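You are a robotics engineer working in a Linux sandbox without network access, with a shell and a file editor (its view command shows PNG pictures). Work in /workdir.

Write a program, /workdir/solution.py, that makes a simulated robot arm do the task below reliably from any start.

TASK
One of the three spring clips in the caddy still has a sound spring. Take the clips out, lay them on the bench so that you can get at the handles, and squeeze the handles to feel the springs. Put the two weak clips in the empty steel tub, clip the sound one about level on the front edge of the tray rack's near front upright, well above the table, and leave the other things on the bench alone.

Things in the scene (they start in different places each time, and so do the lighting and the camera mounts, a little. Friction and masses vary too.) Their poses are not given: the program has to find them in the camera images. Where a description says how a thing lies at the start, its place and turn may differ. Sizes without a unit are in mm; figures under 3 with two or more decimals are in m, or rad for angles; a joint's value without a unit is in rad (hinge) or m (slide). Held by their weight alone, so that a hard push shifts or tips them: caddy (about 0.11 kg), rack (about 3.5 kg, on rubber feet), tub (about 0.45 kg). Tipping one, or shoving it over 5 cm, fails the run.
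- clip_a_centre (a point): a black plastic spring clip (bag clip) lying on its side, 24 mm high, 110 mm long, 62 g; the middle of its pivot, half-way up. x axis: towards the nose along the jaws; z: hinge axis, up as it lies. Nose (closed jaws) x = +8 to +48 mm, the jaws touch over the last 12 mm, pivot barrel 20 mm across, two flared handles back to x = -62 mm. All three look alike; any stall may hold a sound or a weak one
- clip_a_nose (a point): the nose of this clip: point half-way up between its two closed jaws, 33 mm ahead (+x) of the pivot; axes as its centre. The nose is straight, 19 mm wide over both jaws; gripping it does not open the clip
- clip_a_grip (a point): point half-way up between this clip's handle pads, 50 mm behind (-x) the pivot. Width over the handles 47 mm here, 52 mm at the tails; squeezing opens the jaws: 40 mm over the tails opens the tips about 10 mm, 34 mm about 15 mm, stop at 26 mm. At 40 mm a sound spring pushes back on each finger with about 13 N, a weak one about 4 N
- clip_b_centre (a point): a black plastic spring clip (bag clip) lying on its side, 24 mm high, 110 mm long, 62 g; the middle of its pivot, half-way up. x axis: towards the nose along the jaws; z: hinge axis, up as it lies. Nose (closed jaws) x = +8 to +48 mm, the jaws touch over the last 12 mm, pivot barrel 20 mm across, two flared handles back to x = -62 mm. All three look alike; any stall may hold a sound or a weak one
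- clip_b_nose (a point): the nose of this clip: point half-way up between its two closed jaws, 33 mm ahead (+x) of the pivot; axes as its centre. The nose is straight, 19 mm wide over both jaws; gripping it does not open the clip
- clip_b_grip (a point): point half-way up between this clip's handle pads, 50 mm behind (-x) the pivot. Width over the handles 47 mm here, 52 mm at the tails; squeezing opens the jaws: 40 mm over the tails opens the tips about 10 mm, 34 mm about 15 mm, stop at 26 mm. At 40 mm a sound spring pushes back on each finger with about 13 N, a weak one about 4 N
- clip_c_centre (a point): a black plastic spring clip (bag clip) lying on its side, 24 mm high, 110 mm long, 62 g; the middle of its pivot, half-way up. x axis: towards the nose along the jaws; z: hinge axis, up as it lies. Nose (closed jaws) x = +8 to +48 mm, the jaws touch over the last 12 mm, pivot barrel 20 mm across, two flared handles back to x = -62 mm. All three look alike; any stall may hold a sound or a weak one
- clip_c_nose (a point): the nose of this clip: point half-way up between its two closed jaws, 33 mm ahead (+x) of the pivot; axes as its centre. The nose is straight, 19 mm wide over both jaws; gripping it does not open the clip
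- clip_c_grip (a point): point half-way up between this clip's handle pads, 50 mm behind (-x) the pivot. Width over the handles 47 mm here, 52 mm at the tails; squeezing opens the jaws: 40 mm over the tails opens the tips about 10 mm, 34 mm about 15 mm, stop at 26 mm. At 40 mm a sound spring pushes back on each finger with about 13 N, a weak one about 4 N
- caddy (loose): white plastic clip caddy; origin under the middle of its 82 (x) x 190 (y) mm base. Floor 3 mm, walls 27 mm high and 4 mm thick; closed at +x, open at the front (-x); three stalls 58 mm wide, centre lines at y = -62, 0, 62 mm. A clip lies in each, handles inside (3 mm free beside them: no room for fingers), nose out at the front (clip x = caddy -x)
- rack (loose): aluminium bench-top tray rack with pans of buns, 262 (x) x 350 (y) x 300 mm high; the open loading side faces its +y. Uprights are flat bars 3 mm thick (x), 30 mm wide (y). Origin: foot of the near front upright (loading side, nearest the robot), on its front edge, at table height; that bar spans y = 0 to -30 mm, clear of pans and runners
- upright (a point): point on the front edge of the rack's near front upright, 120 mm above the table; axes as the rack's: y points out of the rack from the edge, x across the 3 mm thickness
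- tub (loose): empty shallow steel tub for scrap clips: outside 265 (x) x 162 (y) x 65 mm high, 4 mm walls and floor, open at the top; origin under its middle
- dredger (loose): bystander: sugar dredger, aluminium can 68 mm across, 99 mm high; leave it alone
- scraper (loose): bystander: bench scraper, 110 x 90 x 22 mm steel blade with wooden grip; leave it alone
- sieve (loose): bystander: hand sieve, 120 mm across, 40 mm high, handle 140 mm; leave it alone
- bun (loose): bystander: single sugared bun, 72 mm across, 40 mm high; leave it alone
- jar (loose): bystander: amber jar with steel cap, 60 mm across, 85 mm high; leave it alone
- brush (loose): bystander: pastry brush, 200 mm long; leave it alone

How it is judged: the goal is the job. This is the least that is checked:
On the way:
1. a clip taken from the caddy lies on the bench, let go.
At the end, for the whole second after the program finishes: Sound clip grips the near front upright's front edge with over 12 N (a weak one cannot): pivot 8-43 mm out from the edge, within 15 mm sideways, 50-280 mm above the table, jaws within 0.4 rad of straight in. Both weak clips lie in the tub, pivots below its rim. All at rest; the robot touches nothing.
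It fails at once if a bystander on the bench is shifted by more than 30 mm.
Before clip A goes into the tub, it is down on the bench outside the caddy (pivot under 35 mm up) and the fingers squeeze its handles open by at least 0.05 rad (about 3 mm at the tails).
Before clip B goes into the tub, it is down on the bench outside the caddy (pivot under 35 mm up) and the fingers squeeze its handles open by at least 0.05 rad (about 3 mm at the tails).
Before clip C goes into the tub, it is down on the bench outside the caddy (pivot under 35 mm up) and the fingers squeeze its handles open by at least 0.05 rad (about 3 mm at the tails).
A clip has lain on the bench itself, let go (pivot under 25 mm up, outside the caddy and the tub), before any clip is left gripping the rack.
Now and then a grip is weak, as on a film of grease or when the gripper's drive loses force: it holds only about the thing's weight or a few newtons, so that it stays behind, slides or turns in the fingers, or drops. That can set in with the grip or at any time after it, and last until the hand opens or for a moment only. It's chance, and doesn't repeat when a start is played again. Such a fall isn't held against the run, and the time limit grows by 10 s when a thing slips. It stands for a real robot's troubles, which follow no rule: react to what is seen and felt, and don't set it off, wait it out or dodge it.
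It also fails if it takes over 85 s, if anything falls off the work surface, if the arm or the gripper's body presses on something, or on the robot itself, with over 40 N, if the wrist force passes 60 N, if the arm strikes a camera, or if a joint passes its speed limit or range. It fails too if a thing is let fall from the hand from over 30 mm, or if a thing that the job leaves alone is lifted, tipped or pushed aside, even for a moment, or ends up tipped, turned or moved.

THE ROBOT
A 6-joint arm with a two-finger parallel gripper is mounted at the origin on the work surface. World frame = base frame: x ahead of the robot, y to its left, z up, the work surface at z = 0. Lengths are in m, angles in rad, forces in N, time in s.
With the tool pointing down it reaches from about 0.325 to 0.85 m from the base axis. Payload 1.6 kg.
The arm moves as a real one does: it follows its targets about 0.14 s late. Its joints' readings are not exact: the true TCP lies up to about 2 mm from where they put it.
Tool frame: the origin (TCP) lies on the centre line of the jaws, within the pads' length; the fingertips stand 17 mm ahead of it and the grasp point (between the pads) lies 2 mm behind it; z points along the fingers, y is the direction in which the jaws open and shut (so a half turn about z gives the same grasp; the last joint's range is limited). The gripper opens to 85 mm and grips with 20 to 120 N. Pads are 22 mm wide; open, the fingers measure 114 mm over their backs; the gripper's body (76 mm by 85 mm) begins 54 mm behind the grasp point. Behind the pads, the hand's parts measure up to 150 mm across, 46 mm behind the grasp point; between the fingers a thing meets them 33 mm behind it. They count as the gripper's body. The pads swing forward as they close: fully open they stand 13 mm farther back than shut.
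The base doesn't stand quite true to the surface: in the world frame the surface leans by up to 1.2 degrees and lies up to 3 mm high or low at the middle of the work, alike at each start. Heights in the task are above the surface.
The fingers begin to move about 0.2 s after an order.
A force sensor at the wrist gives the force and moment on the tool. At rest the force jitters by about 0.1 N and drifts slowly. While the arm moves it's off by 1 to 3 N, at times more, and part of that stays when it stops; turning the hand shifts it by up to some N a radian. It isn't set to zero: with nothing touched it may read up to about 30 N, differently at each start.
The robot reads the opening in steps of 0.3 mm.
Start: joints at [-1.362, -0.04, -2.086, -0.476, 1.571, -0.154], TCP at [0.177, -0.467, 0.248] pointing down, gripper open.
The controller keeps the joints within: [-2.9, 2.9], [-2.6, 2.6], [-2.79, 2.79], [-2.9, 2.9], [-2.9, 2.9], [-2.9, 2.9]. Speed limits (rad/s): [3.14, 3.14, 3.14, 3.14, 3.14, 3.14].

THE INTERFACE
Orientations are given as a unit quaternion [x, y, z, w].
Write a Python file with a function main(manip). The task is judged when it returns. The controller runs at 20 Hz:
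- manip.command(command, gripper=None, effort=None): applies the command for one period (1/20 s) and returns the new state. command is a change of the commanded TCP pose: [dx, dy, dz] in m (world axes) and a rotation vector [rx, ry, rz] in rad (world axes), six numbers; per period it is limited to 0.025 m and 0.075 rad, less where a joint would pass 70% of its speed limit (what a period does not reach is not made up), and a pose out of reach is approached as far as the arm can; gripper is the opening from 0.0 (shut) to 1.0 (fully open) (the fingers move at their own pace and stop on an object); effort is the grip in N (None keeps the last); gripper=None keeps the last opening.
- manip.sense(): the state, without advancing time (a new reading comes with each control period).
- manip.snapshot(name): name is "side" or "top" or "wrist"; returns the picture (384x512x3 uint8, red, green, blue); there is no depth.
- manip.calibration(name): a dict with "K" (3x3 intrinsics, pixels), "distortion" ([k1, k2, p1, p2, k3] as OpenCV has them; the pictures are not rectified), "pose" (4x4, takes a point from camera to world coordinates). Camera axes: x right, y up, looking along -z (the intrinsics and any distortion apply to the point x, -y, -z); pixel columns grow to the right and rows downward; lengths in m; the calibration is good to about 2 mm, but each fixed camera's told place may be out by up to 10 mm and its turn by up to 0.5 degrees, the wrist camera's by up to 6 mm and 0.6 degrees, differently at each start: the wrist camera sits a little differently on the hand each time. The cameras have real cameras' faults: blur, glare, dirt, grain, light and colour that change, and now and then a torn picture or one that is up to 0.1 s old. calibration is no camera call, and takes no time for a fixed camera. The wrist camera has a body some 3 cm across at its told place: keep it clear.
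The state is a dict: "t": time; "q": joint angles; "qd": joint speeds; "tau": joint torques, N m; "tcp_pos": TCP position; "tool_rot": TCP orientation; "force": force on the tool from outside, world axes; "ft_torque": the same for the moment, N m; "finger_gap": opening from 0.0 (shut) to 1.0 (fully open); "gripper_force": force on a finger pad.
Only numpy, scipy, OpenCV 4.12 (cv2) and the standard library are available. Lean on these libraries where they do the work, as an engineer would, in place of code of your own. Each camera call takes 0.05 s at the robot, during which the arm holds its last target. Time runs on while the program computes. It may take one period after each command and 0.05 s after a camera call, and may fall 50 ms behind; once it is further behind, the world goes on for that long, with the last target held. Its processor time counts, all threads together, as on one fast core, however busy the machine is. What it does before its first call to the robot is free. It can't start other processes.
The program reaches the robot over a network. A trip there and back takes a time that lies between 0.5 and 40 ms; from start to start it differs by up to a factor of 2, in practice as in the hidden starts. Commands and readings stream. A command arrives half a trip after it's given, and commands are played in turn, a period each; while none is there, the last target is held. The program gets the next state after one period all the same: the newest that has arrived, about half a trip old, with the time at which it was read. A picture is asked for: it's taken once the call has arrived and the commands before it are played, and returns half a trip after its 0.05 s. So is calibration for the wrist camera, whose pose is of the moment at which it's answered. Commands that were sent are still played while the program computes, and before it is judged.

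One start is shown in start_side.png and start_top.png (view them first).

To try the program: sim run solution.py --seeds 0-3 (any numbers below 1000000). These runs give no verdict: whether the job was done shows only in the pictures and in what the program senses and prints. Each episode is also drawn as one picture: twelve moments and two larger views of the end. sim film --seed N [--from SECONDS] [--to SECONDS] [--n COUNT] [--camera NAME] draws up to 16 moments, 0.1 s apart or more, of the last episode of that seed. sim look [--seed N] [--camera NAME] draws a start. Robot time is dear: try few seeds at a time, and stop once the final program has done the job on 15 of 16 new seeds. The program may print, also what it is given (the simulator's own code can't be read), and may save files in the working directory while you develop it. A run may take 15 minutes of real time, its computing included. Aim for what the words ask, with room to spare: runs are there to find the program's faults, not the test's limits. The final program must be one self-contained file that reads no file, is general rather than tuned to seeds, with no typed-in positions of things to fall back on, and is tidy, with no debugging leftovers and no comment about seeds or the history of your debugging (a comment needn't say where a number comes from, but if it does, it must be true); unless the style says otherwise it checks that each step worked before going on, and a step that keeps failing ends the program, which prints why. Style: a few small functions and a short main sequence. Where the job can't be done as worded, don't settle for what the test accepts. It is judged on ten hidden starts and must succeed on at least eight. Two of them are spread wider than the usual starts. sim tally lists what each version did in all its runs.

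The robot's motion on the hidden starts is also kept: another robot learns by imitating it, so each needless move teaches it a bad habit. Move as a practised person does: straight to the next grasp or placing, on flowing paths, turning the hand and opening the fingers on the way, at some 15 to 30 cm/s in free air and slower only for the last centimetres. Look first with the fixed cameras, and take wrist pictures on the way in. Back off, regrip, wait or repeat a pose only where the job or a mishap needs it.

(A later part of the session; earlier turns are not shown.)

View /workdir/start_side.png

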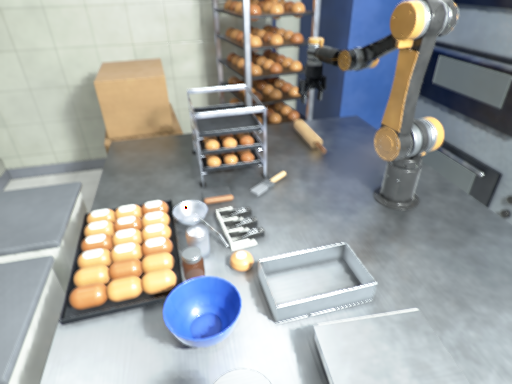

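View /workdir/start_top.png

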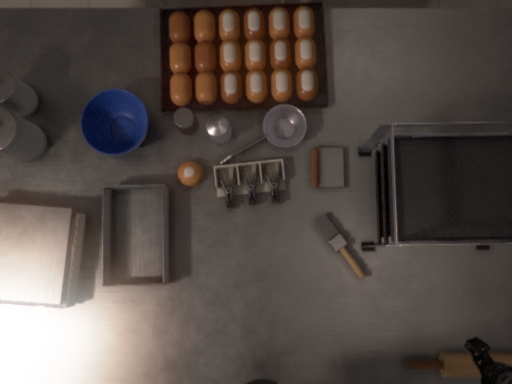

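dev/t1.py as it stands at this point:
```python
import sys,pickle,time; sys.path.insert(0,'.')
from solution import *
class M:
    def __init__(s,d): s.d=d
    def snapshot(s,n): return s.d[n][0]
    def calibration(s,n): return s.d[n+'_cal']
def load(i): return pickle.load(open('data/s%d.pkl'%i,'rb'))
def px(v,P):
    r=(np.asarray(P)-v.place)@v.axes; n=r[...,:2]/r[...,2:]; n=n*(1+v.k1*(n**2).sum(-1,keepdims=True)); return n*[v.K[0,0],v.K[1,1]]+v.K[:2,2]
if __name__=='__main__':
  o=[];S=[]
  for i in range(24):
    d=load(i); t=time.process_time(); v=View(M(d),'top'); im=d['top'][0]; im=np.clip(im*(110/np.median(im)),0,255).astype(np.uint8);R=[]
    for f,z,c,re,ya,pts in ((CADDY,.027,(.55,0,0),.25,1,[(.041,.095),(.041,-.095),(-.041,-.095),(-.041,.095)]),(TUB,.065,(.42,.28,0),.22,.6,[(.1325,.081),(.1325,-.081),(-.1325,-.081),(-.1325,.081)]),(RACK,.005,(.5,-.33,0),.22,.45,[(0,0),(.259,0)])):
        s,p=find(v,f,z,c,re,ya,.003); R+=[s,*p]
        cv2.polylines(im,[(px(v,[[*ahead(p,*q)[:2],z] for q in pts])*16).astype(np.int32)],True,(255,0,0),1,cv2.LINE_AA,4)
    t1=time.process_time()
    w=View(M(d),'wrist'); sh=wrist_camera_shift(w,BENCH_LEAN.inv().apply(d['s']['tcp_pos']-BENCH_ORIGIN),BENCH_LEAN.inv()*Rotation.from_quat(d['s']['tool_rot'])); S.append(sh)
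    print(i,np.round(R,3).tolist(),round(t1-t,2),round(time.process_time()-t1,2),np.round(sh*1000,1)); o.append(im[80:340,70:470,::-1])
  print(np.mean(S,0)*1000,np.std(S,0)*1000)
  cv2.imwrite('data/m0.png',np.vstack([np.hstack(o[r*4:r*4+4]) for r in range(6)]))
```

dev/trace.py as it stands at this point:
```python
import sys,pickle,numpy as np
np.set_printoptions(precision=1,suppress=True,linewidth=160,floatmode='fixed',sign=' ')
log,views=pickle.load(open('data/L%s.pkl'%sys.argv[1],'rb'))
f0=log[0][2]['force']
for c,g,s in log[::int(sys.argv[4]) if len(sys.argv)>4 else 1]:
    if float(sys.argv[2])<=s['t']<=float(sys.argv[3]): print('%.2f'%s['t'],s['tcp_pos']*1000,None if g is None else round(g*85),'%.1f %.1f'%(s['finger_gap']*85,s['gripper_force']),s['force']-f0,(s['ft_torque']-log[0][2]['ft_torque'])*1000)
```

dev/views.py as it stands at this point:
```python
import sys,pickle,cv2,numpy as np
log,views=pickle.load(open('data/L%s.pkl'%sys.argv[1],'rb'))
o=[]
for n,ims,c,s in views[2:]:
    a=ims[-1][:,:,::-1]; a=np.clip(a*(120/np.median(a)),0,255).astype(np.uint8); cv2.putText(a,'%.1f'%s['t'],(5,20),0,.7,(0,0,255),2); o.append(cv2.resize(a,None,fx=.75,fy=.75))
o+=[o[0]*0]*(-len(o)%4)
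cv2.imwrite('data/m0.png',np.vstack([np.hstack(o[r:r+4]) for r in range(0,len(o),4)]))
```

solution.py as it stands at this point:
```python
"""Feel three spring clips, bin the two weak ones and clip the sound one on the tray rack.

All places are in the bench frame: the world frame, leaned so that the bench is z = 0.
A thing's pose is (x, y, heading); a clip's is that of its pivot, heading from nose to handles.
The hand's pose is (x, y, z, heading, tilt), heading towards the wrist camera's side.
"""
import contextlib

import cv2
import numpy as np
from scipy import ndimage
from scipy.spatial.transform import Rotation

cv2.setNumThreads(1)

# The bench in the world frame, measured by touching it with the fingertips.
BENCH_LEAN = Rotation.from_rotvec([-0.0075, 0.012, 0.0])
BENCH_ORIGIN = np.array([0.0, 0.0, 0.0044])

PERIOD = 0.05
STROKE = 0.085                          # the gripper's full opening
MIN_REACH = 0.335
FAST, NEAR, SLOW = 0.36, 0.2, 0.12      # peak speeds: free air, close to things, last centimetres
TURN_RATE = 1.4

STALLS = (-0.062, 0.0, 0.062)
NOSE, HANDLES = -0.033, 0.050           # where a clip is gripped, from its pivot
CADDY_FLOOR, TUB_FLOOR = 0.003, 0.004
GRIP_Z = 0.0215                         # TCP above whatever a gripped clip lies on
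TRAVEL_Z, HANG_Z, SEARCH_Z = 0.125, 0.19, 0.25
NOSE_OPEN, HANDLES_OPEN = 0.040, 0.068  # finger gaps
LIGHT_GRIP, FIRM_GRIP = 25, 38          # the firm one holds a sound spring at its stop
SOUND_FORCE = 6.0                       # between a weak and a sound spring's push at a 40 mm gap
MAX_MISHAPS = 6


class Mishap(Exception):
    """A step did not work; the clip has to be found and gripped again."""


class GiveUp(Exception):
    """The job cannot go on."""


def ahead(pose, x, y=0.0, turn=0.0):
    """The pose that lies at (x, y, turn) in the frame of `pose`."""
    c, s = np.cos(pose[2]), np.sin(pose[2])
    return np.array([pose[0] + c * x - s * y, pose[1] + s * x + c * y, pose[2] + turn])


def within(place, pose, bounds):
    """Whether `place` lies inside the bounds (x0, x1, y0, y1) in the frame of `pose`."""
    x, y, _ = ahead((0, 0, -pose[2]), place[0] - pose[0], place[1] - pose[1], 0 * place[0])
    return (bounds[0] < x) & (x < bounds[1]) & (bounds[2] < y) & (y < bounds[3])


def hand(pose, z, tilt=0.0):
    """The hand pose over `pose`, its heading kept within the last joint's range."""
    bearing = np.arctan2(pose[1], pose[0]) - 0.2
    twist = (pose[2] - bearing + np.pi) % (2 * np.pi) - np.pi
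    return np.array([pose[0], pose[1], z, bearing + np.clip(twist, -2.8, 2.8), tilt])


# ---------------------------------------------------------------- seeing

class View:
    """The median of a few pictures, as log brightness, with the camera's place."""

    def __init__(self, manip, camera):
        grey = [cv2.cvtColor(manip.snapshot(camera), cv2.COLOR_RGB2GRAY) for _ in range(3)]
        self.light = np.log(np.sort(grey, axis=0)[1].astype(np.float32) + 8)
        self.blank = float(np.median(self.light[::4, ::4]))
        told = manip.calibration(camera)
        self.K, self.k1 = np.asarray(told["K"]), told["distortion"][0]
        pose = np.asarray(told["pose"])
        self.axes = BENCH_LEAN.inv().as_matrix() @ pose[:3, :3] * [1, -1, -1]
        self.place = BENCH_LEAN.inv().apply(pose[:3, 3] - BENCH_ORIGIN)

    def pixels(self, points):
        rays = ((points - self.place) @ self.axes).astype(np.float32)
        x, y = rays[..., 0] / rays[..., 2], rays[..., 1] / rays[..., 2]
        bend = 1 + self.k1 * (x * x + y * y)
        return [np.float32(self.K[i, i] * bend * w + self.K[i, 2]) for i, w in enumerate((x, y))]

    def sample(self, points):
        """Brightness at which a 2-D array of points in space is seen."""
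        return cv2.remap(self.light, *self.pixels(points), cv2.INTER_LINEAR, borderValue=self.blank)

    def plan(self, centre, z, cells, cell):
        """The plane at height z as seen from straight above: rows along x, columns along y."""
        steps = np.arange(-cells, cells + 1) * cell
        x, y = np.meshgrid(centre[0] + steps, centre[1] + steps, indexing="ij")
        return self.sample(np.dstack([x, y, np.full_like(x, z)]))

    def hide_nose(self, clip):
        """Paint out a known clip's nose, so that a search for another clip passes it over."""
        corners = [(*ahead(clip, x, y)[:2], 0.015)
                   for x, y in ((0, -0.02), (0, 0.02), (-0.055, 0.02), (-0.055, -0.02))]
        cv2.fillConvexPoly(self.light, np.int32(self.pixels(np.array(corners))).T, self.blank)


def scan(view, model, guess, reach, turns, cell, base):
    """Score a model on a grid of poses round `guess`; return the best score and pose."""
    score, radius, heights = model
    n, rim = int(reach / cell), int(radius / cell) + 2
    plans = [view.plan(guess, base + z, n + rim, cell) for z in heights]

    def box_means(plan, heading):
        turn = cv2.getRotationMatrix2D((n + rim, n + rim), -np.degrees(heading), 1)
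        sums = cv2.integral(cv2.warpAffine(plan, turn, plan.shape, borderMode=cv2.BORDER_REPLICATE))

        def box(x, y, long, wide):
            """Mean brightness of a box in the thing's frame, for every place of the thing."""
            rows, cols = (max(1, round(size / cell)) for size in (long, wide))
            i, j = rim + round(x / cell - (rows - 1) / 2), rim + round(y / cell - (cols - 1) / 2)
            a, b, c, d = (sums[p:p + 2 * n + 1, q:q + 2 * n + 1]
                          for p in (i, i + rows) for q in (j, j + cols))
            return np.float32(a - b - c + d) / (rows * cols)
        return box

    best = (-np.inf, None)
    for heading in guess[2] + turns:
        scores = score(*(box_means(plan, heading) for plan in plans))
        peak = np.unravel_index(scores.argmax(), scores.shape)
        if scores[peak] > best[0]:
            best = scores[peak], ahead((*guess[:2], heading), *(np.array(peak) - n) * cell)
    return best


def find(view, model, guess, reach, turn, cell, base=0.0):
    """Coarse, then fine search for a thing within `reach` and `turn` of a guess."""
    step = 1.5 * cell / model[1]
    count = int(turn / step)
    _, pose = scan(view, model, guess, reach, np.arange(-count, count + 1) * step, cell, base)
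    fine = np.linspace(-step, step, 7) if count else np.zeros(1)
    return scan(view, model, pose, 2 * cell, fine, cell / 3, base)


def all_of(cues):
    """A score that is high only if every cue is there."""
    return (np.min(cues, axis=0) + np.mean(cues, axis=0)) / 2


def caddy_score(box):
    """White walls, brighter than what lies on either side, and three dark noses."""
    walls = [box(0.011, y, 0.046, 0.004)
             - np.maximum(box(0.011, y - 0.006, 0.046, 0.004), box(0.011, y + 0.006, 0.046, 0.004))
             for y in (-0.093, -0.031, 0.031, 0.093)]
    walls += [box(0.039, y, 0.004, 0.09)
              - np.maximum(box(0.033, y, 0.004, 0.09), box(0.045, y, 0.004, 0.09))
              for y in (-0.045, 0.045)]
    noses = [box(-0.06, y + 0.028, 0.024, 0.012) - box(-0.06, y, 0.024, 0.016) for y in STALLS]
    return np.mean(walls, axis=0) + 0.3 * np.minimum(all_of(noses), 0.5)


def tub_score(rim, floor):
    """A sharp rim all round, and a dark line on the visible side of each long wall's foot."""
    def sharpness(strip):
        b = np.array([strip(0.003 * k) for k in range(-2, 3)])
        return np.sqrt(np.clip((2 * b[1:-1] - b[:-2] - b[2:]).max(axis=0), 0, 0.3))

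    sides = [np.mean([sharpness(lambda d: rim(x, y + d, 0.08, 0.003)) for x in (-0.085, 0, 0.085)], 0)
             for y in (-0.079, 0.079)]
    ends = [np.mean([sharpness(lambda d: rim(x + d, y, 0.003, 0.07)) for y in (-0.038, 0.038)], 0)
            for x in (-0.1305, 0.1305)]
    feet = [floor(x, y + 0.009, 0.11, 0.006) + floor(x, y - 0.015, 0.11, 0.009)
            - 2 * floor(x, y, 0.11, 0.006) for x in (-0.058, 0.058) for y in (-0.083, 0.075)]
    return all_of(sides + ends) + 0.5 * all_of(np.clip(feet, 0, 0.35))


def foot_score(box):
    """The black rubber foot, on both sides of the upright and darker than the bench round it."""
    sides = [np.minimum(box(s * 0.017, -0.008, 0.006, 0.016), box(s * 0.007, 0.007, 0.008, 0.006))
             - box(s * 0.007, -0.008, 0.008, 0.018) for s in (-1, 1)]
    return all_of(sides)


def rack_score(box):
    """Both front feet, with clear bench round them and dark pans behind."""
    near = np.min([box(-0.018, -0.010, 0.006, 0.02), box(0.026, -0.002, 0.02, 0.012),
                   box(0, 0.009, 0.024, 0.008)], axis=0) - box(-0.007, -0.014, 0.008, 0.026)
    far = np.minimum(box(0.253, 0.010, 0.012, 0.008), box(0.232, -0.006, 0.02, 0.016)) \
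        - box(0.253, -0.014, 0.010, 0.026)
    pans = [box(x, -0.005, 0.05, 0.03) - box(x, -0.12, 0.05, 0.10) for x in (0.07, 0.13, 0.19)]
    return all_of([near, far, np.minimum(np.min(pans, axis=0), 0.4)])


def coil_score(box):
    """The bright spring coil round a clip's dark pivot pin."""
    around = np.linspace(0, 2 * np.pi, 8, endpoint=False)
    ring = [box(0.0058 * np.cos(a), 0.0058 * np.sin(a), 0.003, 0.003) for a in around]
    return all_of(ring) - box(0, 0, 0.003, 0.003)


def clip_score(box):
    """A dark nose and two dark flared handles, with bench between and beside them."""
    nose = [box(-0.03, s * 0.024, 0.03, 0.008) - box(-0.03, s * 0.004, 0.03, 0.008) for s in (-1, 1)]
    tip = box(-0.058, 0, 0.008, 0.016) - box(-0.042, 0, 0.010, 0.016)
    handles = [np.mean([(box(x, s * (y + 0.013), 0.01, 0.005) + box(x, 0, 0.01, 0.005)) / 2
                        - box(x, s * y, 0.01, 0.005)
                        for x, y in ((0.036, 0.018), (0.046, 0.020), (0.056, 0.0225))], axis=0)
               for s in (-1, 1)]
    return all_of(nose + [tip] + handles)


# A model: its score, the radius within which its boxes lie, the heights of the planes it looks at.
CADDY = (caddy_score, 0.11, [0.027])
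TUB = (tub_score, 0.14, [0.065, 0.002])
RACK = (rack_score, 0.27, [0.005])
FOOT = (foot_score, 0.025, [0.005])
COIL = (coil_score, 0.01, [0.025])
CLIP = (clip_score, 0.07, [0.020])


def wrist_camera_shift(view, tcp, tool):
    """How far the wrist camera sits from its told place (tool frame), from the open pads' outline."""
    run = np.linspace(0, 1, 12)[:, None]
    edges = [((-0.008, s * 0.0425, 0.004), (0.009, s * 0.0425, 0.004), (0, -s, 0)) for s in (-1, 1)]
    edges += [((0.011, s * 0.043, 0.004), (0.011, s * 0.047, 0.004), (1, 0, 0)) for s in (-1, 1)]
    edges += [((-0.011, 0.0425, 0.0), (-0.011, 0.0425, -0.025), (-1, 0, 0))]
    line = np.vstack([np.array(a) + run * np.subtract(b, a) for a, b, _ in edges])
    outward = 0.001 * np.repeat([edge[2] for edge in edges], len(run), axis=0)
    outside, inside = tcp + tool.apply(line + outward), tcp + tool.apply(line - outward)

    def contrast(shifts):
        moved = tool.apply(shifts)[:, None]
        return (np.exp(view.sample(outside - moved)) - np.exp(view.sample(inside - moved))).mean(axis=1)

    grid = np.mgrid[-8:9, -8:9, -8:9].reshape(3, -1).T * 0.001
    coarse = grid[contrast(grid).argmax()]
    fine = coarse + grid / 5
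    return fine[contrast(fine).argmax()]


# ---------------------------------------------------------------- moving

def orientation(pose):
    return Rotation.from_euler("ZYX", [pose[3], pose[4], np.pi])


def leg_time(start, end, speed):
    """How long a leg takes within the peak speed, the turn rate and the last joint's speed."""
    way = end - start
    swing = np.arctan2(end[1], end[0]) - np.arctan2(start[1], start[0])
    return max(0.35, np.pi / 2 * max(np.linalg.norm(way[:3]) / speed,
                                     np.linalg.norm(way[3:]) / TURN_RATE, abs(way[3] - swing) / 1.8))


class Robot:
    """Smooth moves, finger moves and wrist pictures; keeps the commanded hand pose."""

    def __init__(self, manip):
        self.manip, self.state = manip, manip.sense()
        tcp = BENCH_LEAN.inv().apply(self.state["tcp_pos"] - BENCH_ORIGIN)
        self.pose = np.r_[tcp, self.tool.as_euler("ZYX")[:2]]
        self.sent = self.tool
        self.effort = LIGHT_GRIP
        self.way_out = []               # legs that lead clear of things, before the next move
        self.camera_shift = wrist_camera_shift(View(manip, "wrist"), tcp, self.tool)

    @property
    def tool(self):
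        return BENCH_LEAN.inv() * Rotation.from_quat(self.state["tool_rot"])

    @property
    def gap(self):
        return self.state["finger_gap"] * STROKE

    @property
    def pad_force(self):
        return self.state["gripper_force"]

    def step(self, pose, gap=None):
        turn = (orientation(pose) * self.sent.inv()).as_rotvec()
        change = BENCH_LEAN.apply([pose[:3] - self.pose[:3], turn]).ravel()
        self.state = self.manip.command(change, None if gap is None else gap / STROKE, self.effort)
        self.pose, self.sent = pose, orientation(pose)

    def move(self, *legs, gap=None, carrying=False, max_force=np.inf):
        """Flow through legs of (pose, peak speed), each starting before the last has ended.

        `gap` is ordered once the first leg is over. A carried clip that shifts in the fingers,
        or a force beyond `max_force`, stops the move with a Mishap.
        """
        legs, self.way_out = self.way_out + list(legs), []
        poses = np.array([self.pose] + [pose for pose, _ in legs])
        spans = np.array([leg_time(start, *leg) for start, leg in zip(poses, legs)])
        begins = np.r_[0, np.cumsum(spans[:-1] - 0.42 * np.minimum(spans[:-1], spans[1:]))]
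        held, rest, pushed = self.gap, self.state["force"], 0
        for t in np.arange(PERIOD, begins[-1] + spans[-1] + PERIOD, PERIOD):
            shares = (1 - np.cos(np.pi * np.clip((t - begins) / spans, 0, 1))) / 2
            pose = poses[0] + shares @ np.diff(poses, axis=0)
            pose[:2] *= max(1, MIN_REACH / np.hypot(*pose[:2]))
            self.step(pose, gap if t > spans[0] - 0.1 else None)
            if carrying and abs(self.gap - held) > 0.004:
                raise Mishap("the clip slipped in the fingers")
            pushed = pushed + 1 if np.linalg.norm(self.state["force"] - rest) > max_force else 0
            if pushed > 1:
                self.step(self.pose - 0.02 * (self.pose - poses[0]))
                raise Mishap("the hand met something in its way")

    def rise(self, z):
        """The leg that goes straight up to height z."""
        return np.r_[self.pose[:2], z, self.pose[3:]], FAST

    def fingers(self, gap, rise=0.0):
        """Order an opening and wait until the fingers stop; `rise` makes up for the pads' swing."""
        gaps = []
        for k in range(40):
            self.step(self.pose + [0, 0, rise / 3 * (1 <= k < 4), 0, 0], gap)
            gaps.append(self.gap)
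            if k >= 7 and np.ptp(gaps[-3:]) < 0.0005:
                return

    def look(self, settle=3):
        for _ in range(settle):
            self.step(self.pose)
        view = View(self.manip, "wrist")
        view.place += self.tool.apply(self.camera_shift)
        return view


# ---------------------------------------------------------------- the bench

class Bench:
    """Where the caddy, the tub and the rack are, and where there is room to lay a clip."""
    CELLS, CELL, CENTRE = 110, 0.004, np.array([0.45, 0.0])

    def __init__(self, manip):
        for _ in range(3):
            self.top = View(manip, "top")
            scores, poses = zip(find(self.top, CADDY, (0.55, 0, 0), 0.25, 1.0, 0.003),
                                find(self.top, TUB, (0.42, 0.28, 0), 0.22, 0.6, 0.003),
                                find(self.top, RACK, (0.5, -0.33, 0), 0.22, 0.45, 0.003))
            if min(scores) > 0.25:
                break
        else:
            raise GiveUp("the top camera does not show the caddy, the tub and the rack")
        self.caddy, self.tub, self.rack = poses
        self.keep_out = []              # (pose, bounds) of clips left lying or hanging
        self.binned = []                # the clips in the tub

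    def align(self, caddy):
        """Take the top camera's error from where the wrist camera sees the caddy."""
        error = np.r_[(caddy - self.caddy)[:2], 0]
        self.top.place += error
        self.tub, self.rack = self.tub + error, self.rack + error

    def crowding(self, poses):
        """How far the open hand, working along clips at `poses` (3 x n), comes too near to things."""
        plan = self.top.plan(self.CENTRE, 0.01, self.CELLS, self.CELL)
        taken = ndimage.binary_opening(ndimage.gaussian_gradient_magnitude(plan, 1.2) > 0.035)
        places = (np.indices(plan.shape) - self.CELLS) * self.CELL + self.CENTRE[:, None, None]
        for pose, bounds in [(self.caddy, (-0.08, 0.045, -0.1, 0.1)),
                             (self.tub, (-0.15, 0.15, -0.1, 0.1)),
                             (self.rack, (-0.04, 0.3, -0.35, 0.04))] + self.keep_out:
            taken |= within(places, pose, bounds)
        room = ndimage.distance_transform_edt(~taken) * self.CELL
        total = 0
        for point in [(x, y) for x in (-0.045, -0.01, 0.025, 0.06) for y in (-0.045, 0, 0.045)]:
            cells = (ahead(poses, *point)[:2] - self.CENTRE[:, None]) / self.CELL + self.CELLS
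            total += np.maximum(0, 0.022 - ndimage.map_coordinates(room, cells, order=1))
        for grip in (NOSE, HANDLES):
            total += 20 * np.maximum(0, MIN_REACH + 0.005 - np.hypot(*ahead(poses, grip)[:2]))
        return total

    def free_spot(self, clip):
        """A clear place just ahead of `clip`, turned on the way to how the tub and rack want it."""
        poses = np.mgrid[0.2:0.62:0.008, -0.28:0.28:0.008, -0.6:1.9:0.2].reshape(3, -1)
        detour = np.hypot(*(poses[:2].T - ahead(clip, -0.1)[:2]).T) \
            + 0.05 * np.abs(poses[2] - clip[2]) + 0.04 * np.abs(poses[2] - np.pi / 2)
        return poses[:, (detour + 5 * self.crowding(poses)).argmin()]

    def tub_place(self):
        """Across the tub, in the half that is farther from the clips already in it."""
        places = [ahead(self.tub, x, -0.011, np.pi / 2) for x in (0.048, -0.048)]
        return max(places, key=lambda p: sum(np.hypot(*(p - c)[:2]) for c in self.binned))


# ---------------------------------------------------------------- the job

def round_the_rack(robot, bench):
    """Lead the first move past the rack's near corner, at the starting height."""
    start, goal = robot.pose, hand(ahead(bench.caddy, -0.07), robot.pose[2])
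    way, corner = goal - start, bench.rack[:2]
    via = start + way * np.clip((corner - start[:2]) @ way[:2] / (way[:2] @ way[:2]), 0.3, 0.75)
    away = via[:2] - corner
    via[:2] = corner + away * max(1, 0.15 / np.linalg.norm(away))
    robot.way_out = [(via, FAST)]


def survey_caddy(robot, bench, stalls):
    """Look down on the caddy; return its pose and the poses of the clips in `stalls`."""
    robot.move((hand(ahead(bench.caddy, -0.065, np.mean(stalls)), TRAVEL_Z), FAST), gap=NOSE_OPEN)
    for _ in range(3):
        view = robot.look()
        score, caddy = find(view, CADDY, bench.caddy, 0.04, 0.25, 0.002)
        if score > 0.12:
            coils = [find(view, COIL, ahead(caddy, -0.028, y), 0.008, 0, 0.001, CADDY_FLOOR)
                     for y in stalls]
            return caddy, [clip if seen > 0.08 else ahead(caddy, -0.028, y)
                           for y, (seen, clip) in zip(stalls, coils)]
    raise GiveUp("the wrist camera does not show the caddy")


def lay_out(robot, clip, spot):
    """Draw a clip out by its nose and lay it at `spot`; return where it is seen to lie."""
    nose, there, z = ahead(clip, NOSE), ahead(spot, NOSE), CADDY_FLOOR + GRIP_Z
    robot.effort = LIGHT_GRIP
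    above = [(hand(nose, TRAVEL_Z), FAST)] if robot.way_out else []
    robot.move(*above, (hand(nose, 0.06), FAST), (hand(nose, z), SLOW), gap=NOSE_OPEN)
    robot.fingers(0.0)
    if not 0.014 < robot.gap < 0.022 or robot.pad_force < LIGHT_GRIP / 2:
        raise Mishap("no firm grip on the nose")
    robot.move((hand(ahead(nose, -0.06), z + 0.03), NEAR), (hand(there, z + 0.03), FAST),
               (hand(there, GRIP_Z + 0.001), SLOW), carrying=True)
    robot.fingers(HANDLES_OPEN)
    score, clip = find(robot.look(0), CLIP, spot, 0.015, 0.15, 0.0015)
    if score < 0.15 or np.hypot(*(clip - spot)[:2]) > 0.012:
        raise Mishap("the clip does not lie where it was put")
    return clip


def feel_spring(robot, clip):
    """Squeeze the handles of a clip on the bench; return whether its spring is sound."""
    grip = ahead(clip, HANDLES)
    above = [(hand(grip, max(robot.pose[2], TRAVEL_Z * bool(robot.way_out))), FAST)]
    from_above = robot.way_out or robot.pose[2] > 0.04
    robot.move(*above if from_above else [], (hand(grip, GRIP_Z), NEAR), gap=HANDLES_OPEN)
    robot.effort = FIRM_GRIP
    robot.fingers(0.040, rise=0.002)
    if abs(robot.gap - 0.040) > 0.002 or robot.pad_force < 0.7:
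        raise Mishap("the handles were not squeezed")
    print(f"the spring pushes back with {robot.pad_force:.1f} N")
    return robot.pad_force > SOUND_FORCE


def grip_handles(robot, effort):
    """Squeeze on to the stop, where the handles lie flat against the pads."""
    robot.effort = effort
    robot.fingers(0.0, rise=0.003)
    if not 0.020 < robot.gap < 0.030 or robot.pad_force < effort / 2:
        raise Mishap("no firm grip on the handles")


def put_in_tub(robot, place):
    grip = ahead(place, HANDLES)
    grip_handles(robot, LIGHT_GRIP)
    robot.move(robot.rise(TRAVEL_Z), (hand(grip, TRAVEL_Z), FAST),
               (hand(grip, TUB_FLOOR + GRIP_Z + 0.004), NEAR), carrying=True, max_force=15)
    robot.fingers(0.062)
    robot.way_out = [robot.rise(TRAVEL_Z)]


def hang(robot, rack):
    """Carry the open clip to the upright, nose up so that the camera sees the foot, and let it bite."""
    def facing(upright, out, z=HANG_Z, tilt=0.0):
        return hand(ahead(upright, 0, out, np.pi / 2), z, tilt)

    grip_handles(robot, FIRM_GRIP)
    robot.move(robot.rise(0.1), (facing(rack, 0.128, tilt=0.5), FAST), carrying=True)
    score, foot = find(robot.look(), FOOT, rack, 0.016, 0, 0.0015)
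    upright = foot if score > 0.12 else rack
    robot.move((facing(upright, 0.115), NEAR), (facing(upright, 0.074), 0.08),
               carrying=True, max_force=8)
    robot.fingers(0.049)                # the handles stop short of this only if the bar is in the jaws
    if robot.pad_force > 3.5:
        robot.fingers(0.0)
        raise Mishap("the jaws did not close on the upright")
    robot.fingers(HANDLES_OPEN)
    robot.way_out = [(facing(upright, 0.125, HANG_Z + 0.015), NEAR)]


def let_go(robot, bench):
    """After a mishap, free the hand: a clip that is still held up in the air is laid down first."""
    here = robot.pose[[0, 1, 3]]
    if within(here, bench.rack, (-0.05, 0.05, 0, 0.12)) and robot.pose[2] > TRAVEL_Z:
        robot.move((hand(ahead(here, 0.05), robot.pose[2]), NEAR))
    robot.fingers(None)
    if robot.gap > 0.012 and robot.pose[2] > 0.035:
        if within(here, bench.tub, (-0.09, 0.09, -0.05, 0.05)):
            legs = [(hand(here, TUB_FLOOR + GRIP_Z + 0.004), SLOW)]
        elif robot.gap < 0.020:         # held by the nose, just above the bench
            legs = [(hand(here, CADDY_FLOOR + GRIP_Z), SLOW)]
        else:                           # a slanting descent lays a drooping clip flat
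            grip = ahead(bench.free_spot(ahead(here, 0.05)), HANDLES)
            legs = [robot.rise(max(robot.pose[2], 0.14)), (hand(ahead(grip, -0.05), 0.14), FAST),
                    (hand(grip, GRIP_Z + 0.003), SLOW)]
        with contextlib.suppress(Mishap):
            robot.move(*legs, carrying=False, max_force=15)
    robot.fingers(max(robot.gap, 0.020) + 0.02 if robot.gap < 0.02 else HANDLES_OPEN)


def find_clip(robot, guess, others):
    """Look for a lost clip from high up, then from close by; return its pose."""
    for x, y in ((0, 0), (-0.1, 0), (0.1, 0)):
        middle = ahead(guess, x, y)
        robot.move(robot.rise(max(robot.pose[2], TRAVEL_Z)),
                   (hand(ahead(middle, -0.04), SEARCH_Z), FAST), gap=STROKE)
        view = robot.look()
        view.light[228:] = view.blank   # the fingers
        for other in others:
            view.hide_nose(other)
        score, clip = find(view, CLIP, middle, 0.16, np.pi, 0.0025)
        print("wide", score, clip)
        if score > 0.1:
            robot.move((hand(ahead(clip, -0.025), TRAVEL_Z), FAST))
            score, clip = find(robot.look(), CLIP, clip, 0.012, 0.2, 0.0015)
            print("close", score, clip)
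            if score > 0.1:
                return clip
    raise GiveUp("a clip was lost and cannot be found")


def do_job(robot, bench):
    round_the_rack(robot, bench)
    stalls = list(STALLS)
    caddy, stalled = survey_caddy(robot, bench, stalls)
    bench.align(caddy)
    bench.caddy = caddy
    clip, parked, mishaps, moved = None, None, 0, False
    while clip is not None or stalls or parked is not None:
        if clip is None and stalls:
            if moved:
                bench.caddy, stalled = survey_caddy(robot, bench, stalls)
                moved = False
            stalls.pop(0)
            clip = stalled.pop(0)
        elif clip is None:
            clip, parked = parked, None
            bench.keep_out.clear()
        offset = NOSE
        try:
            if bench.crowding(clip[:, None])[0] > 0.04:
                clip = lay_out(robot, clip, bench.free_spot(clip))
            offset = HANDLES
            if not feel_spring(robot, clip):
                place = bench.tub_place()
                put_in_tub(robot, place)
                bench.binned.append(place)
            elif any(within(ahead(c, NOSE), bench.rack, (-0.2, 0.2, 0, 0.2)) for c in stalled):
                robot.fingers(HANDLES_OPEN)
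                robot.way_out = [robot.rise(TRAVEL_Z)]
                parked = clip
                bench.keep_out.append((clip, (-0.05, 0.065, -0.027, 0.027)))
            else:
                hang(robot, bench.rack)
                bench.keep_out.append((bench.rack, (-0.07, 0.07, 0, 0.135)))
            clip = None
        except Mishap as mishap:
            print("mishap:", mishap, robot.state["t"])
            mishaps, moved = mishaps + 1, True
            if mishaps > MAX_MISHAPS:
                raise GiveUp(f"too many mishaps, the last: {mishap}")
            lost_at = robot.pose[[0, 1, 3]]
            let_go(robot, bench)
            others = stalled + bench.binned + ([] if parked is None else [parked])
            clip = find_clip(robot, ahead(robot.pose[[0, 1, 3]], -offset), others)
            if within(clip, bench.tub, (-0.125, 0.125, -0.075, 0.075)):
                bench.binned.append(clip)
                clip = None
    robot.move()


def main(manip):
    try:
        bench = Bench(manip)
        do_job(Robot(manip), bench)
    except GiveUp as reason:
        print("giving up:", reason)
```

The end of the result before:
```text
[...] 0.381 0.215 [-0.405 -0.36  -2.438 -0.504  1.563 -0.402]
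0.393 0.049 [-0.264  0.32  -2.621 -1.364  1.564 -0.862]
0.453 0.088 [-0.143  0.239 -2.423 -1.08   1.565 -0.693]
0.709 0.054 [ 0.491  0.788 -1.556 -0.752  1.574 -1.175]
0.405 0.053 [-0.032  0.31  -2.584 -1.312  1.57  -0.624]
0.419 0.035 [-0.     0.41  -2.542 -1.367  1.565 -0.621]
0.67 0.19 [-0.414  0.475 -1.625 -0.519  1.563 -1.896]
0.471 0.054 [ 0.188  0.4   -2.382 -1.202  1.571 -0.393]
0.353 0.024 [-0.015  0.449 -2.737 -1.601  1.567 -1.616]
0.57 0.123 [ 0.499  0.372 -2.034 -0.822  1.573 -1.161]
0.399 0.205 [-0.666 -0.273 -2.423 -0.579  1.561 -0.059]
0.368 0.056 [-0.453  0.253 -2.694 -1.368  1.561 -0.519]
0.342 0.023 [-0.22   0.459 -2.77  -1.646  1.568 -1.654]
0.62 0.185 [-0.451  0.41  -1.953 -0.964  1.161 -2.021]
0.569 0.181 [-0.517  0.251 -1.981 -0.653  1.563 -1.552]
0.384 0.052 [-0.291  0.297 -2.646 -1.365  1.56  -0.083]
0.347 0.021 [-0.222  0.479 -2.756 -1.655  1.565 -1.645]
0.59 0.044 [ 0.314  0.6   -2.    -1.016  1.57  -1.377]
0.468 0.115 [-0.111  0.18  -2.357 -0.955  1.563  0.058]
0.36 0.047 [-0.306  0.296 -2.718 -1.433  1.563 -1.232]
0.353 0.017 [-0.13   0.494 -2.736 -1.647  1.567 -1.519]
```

```bash
cd /workdir; cat > dev/t6.py <<'E'
import sys; sys.path.insert(0,'dev')
from t1 import *
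class MV:
    def __init__(s,v): s.i=list(v[1]); s.c=v[2]
    def snapshot(s,n): return s.i.pop(0) if len(s.i)>1 else s.i[0]
    def calibration(s,n): return s.c
def views(k):
    log,V=pickle.load(open('data/L%s.pkl'%k,'rb')); out=[]
    tool=lambda s:BENCH_LEAN.inv()*Rotation.from_quat(s['tool_rot']); tcp=lambda s:BENCH_LEAN.inv().apply(s['tcp_pos']-BENCH_ORIGIN)
    sh=None
    for v in V:
        if v[0]!='wrist': continue
        w=View(MV(v),'wrist'); s=v[3]
        if sh is None: sh=wrist_camera_shift(w,tcp(s),tool(s)); continue
        w.place+=tool(s).apply(sh); out.append((w,np.r_[tcp(s),tool(s).as_euler('ZYX')[:2]],s))
    return out
def show(w,p,z,h=.07,res=.0005,marks=()):
    g=np.mgrid[h:-h:-res,h:-h:-res]; P=ahead(p,g[0],g[1],0*g[0]); a=w.sample(np.dstack([P[0],P[1],0*g[0]+z]))
    a=cv2.cvtColor(np.clip((a-np.median(a))*130+160,0,255).astype(np.uint8),8)
    for x,y in marks: cv2.circle(a,(int((h-y)/res),int((h-x)/res)),1,(0,0,255),-1)
    return a
if __name__=='__main__':
  A=[];B=[]
  for k in sys.argv[1:]:
    for w,p,s in views(k):
        h=p[[0,1,3]]
        if p[4]>.3:
            sc,f=find(w,FOOT,ahead(h,-.13,0,-np.pi/2),.02,0,.0015); print(k,'foot',sc); A.append(show(w,f,FOOT[2][0],.035,.00025,[(0,y) for y in np.arange(-.03,.011,.01)]+[(-.01,0),(.01,0)]))
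        elif p[2]<.03 and abs(s['finger_gap']*.085-.068)<.002:
            g=ahead(h,.033); sc,c=find(w,CLIP,g,.015,.15,.0015); s2,c2=find(w,COIL,g,.008,0,.001)
            rel=lambda c:np.round(ahead((0,0,-g[2]),*(c-g))*1000,1)
            print(k,'clip %.2f'%sc,rel(c),'%.2f'%s2,rel(c2)); B.append(show(w,np.r_[c2[:2],g[2]],.024,marks=[(0,0),(-.048,0),(.062,.026),(.062,-.026),(-.03,.0095),(-.03,-.0095)]))
  o=B[:10]+[B[0]*0]*(-len(B[:10])%5)+A+[B[0]*0]*(-len(A)%5)
  cv2.imwrite('data/m0.png',np.vstack([np.hstack([a[:280,:280] for a in o[r:r+5]]) for r in range(0,len(o),5)]))
E
sed -i 's/FOOT = (foot_score, 0.025, \[0.005\])/FOOT = (foot_score, 0.025, [0.001])/' solution.py; python3 dev/t6.py 0 2 4 5
```

View /workdir/data/m0.png

```text
0 clip 0.49 [   -3.      0.  -1601.4] 0.48 [-1.0000e+00 -3.0000e-01 -1.6014e+03]
0 clip 0.50 [-2.5000e+00 -5.0000e-01 -1.6011e+03] 0.53 [-1.0000e+00 -7.0000e-01 -1.6011e+03]
0 foot 0.33687043
0 clip 0.48 [-2.5000e+00  5.0000e-01 -1.5801e+03] 0.53 [-1.0000e+00  3.0000e-01 -1.6016e+03]
2 clip 0.40 [  -1.    -0.5 -433.1] 0.50 [   0.    0. -401.]
2 foot 0.21335948
2 clip 0.41 [   -3.5     2.  -1590.2] 0.45 [-2.0000e+00  1.3000e+00 -1.6009e+03]
2 clip 0.40 [   -3.6     2.9 -1579.3] 0.45 [   -2.      1.7 -1600.7]
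4 clip 0.39 [-5.000e-01  5.000e-01 -6.547e+02] 0.61 [   0.     0.  -601.1]
4 clip 0.39 [   1.    -1.5 -579.7] 0.59 [  -0.     0.7 -601.1]
4 foot 0.30525982
4 clip 0.51 [-1.5000e+00  1.5000e+00 -1.5581e+03] 0.59 [-1.700e+00  7.000e-01 -1.601e+03]
5 clip 0.51 [-2.0000e-01  3.0000e+00 -1.3586e+03] 0.65 [-1.0000e+00  7.0000e-01 -1.4014e+03]
5 foot 0.3058411
5 clip 0.47 [ 6.000e-01  3.000e+00 -1.369e+03] 0.69 [-1.7000e+00  1.3000e+00 -1.4011e+03]
5 clip 0.41 [    5.      6.  -1412.3] 0.67 [-1.7000e+00  7.0000e-01 -1.4016e+03]
```

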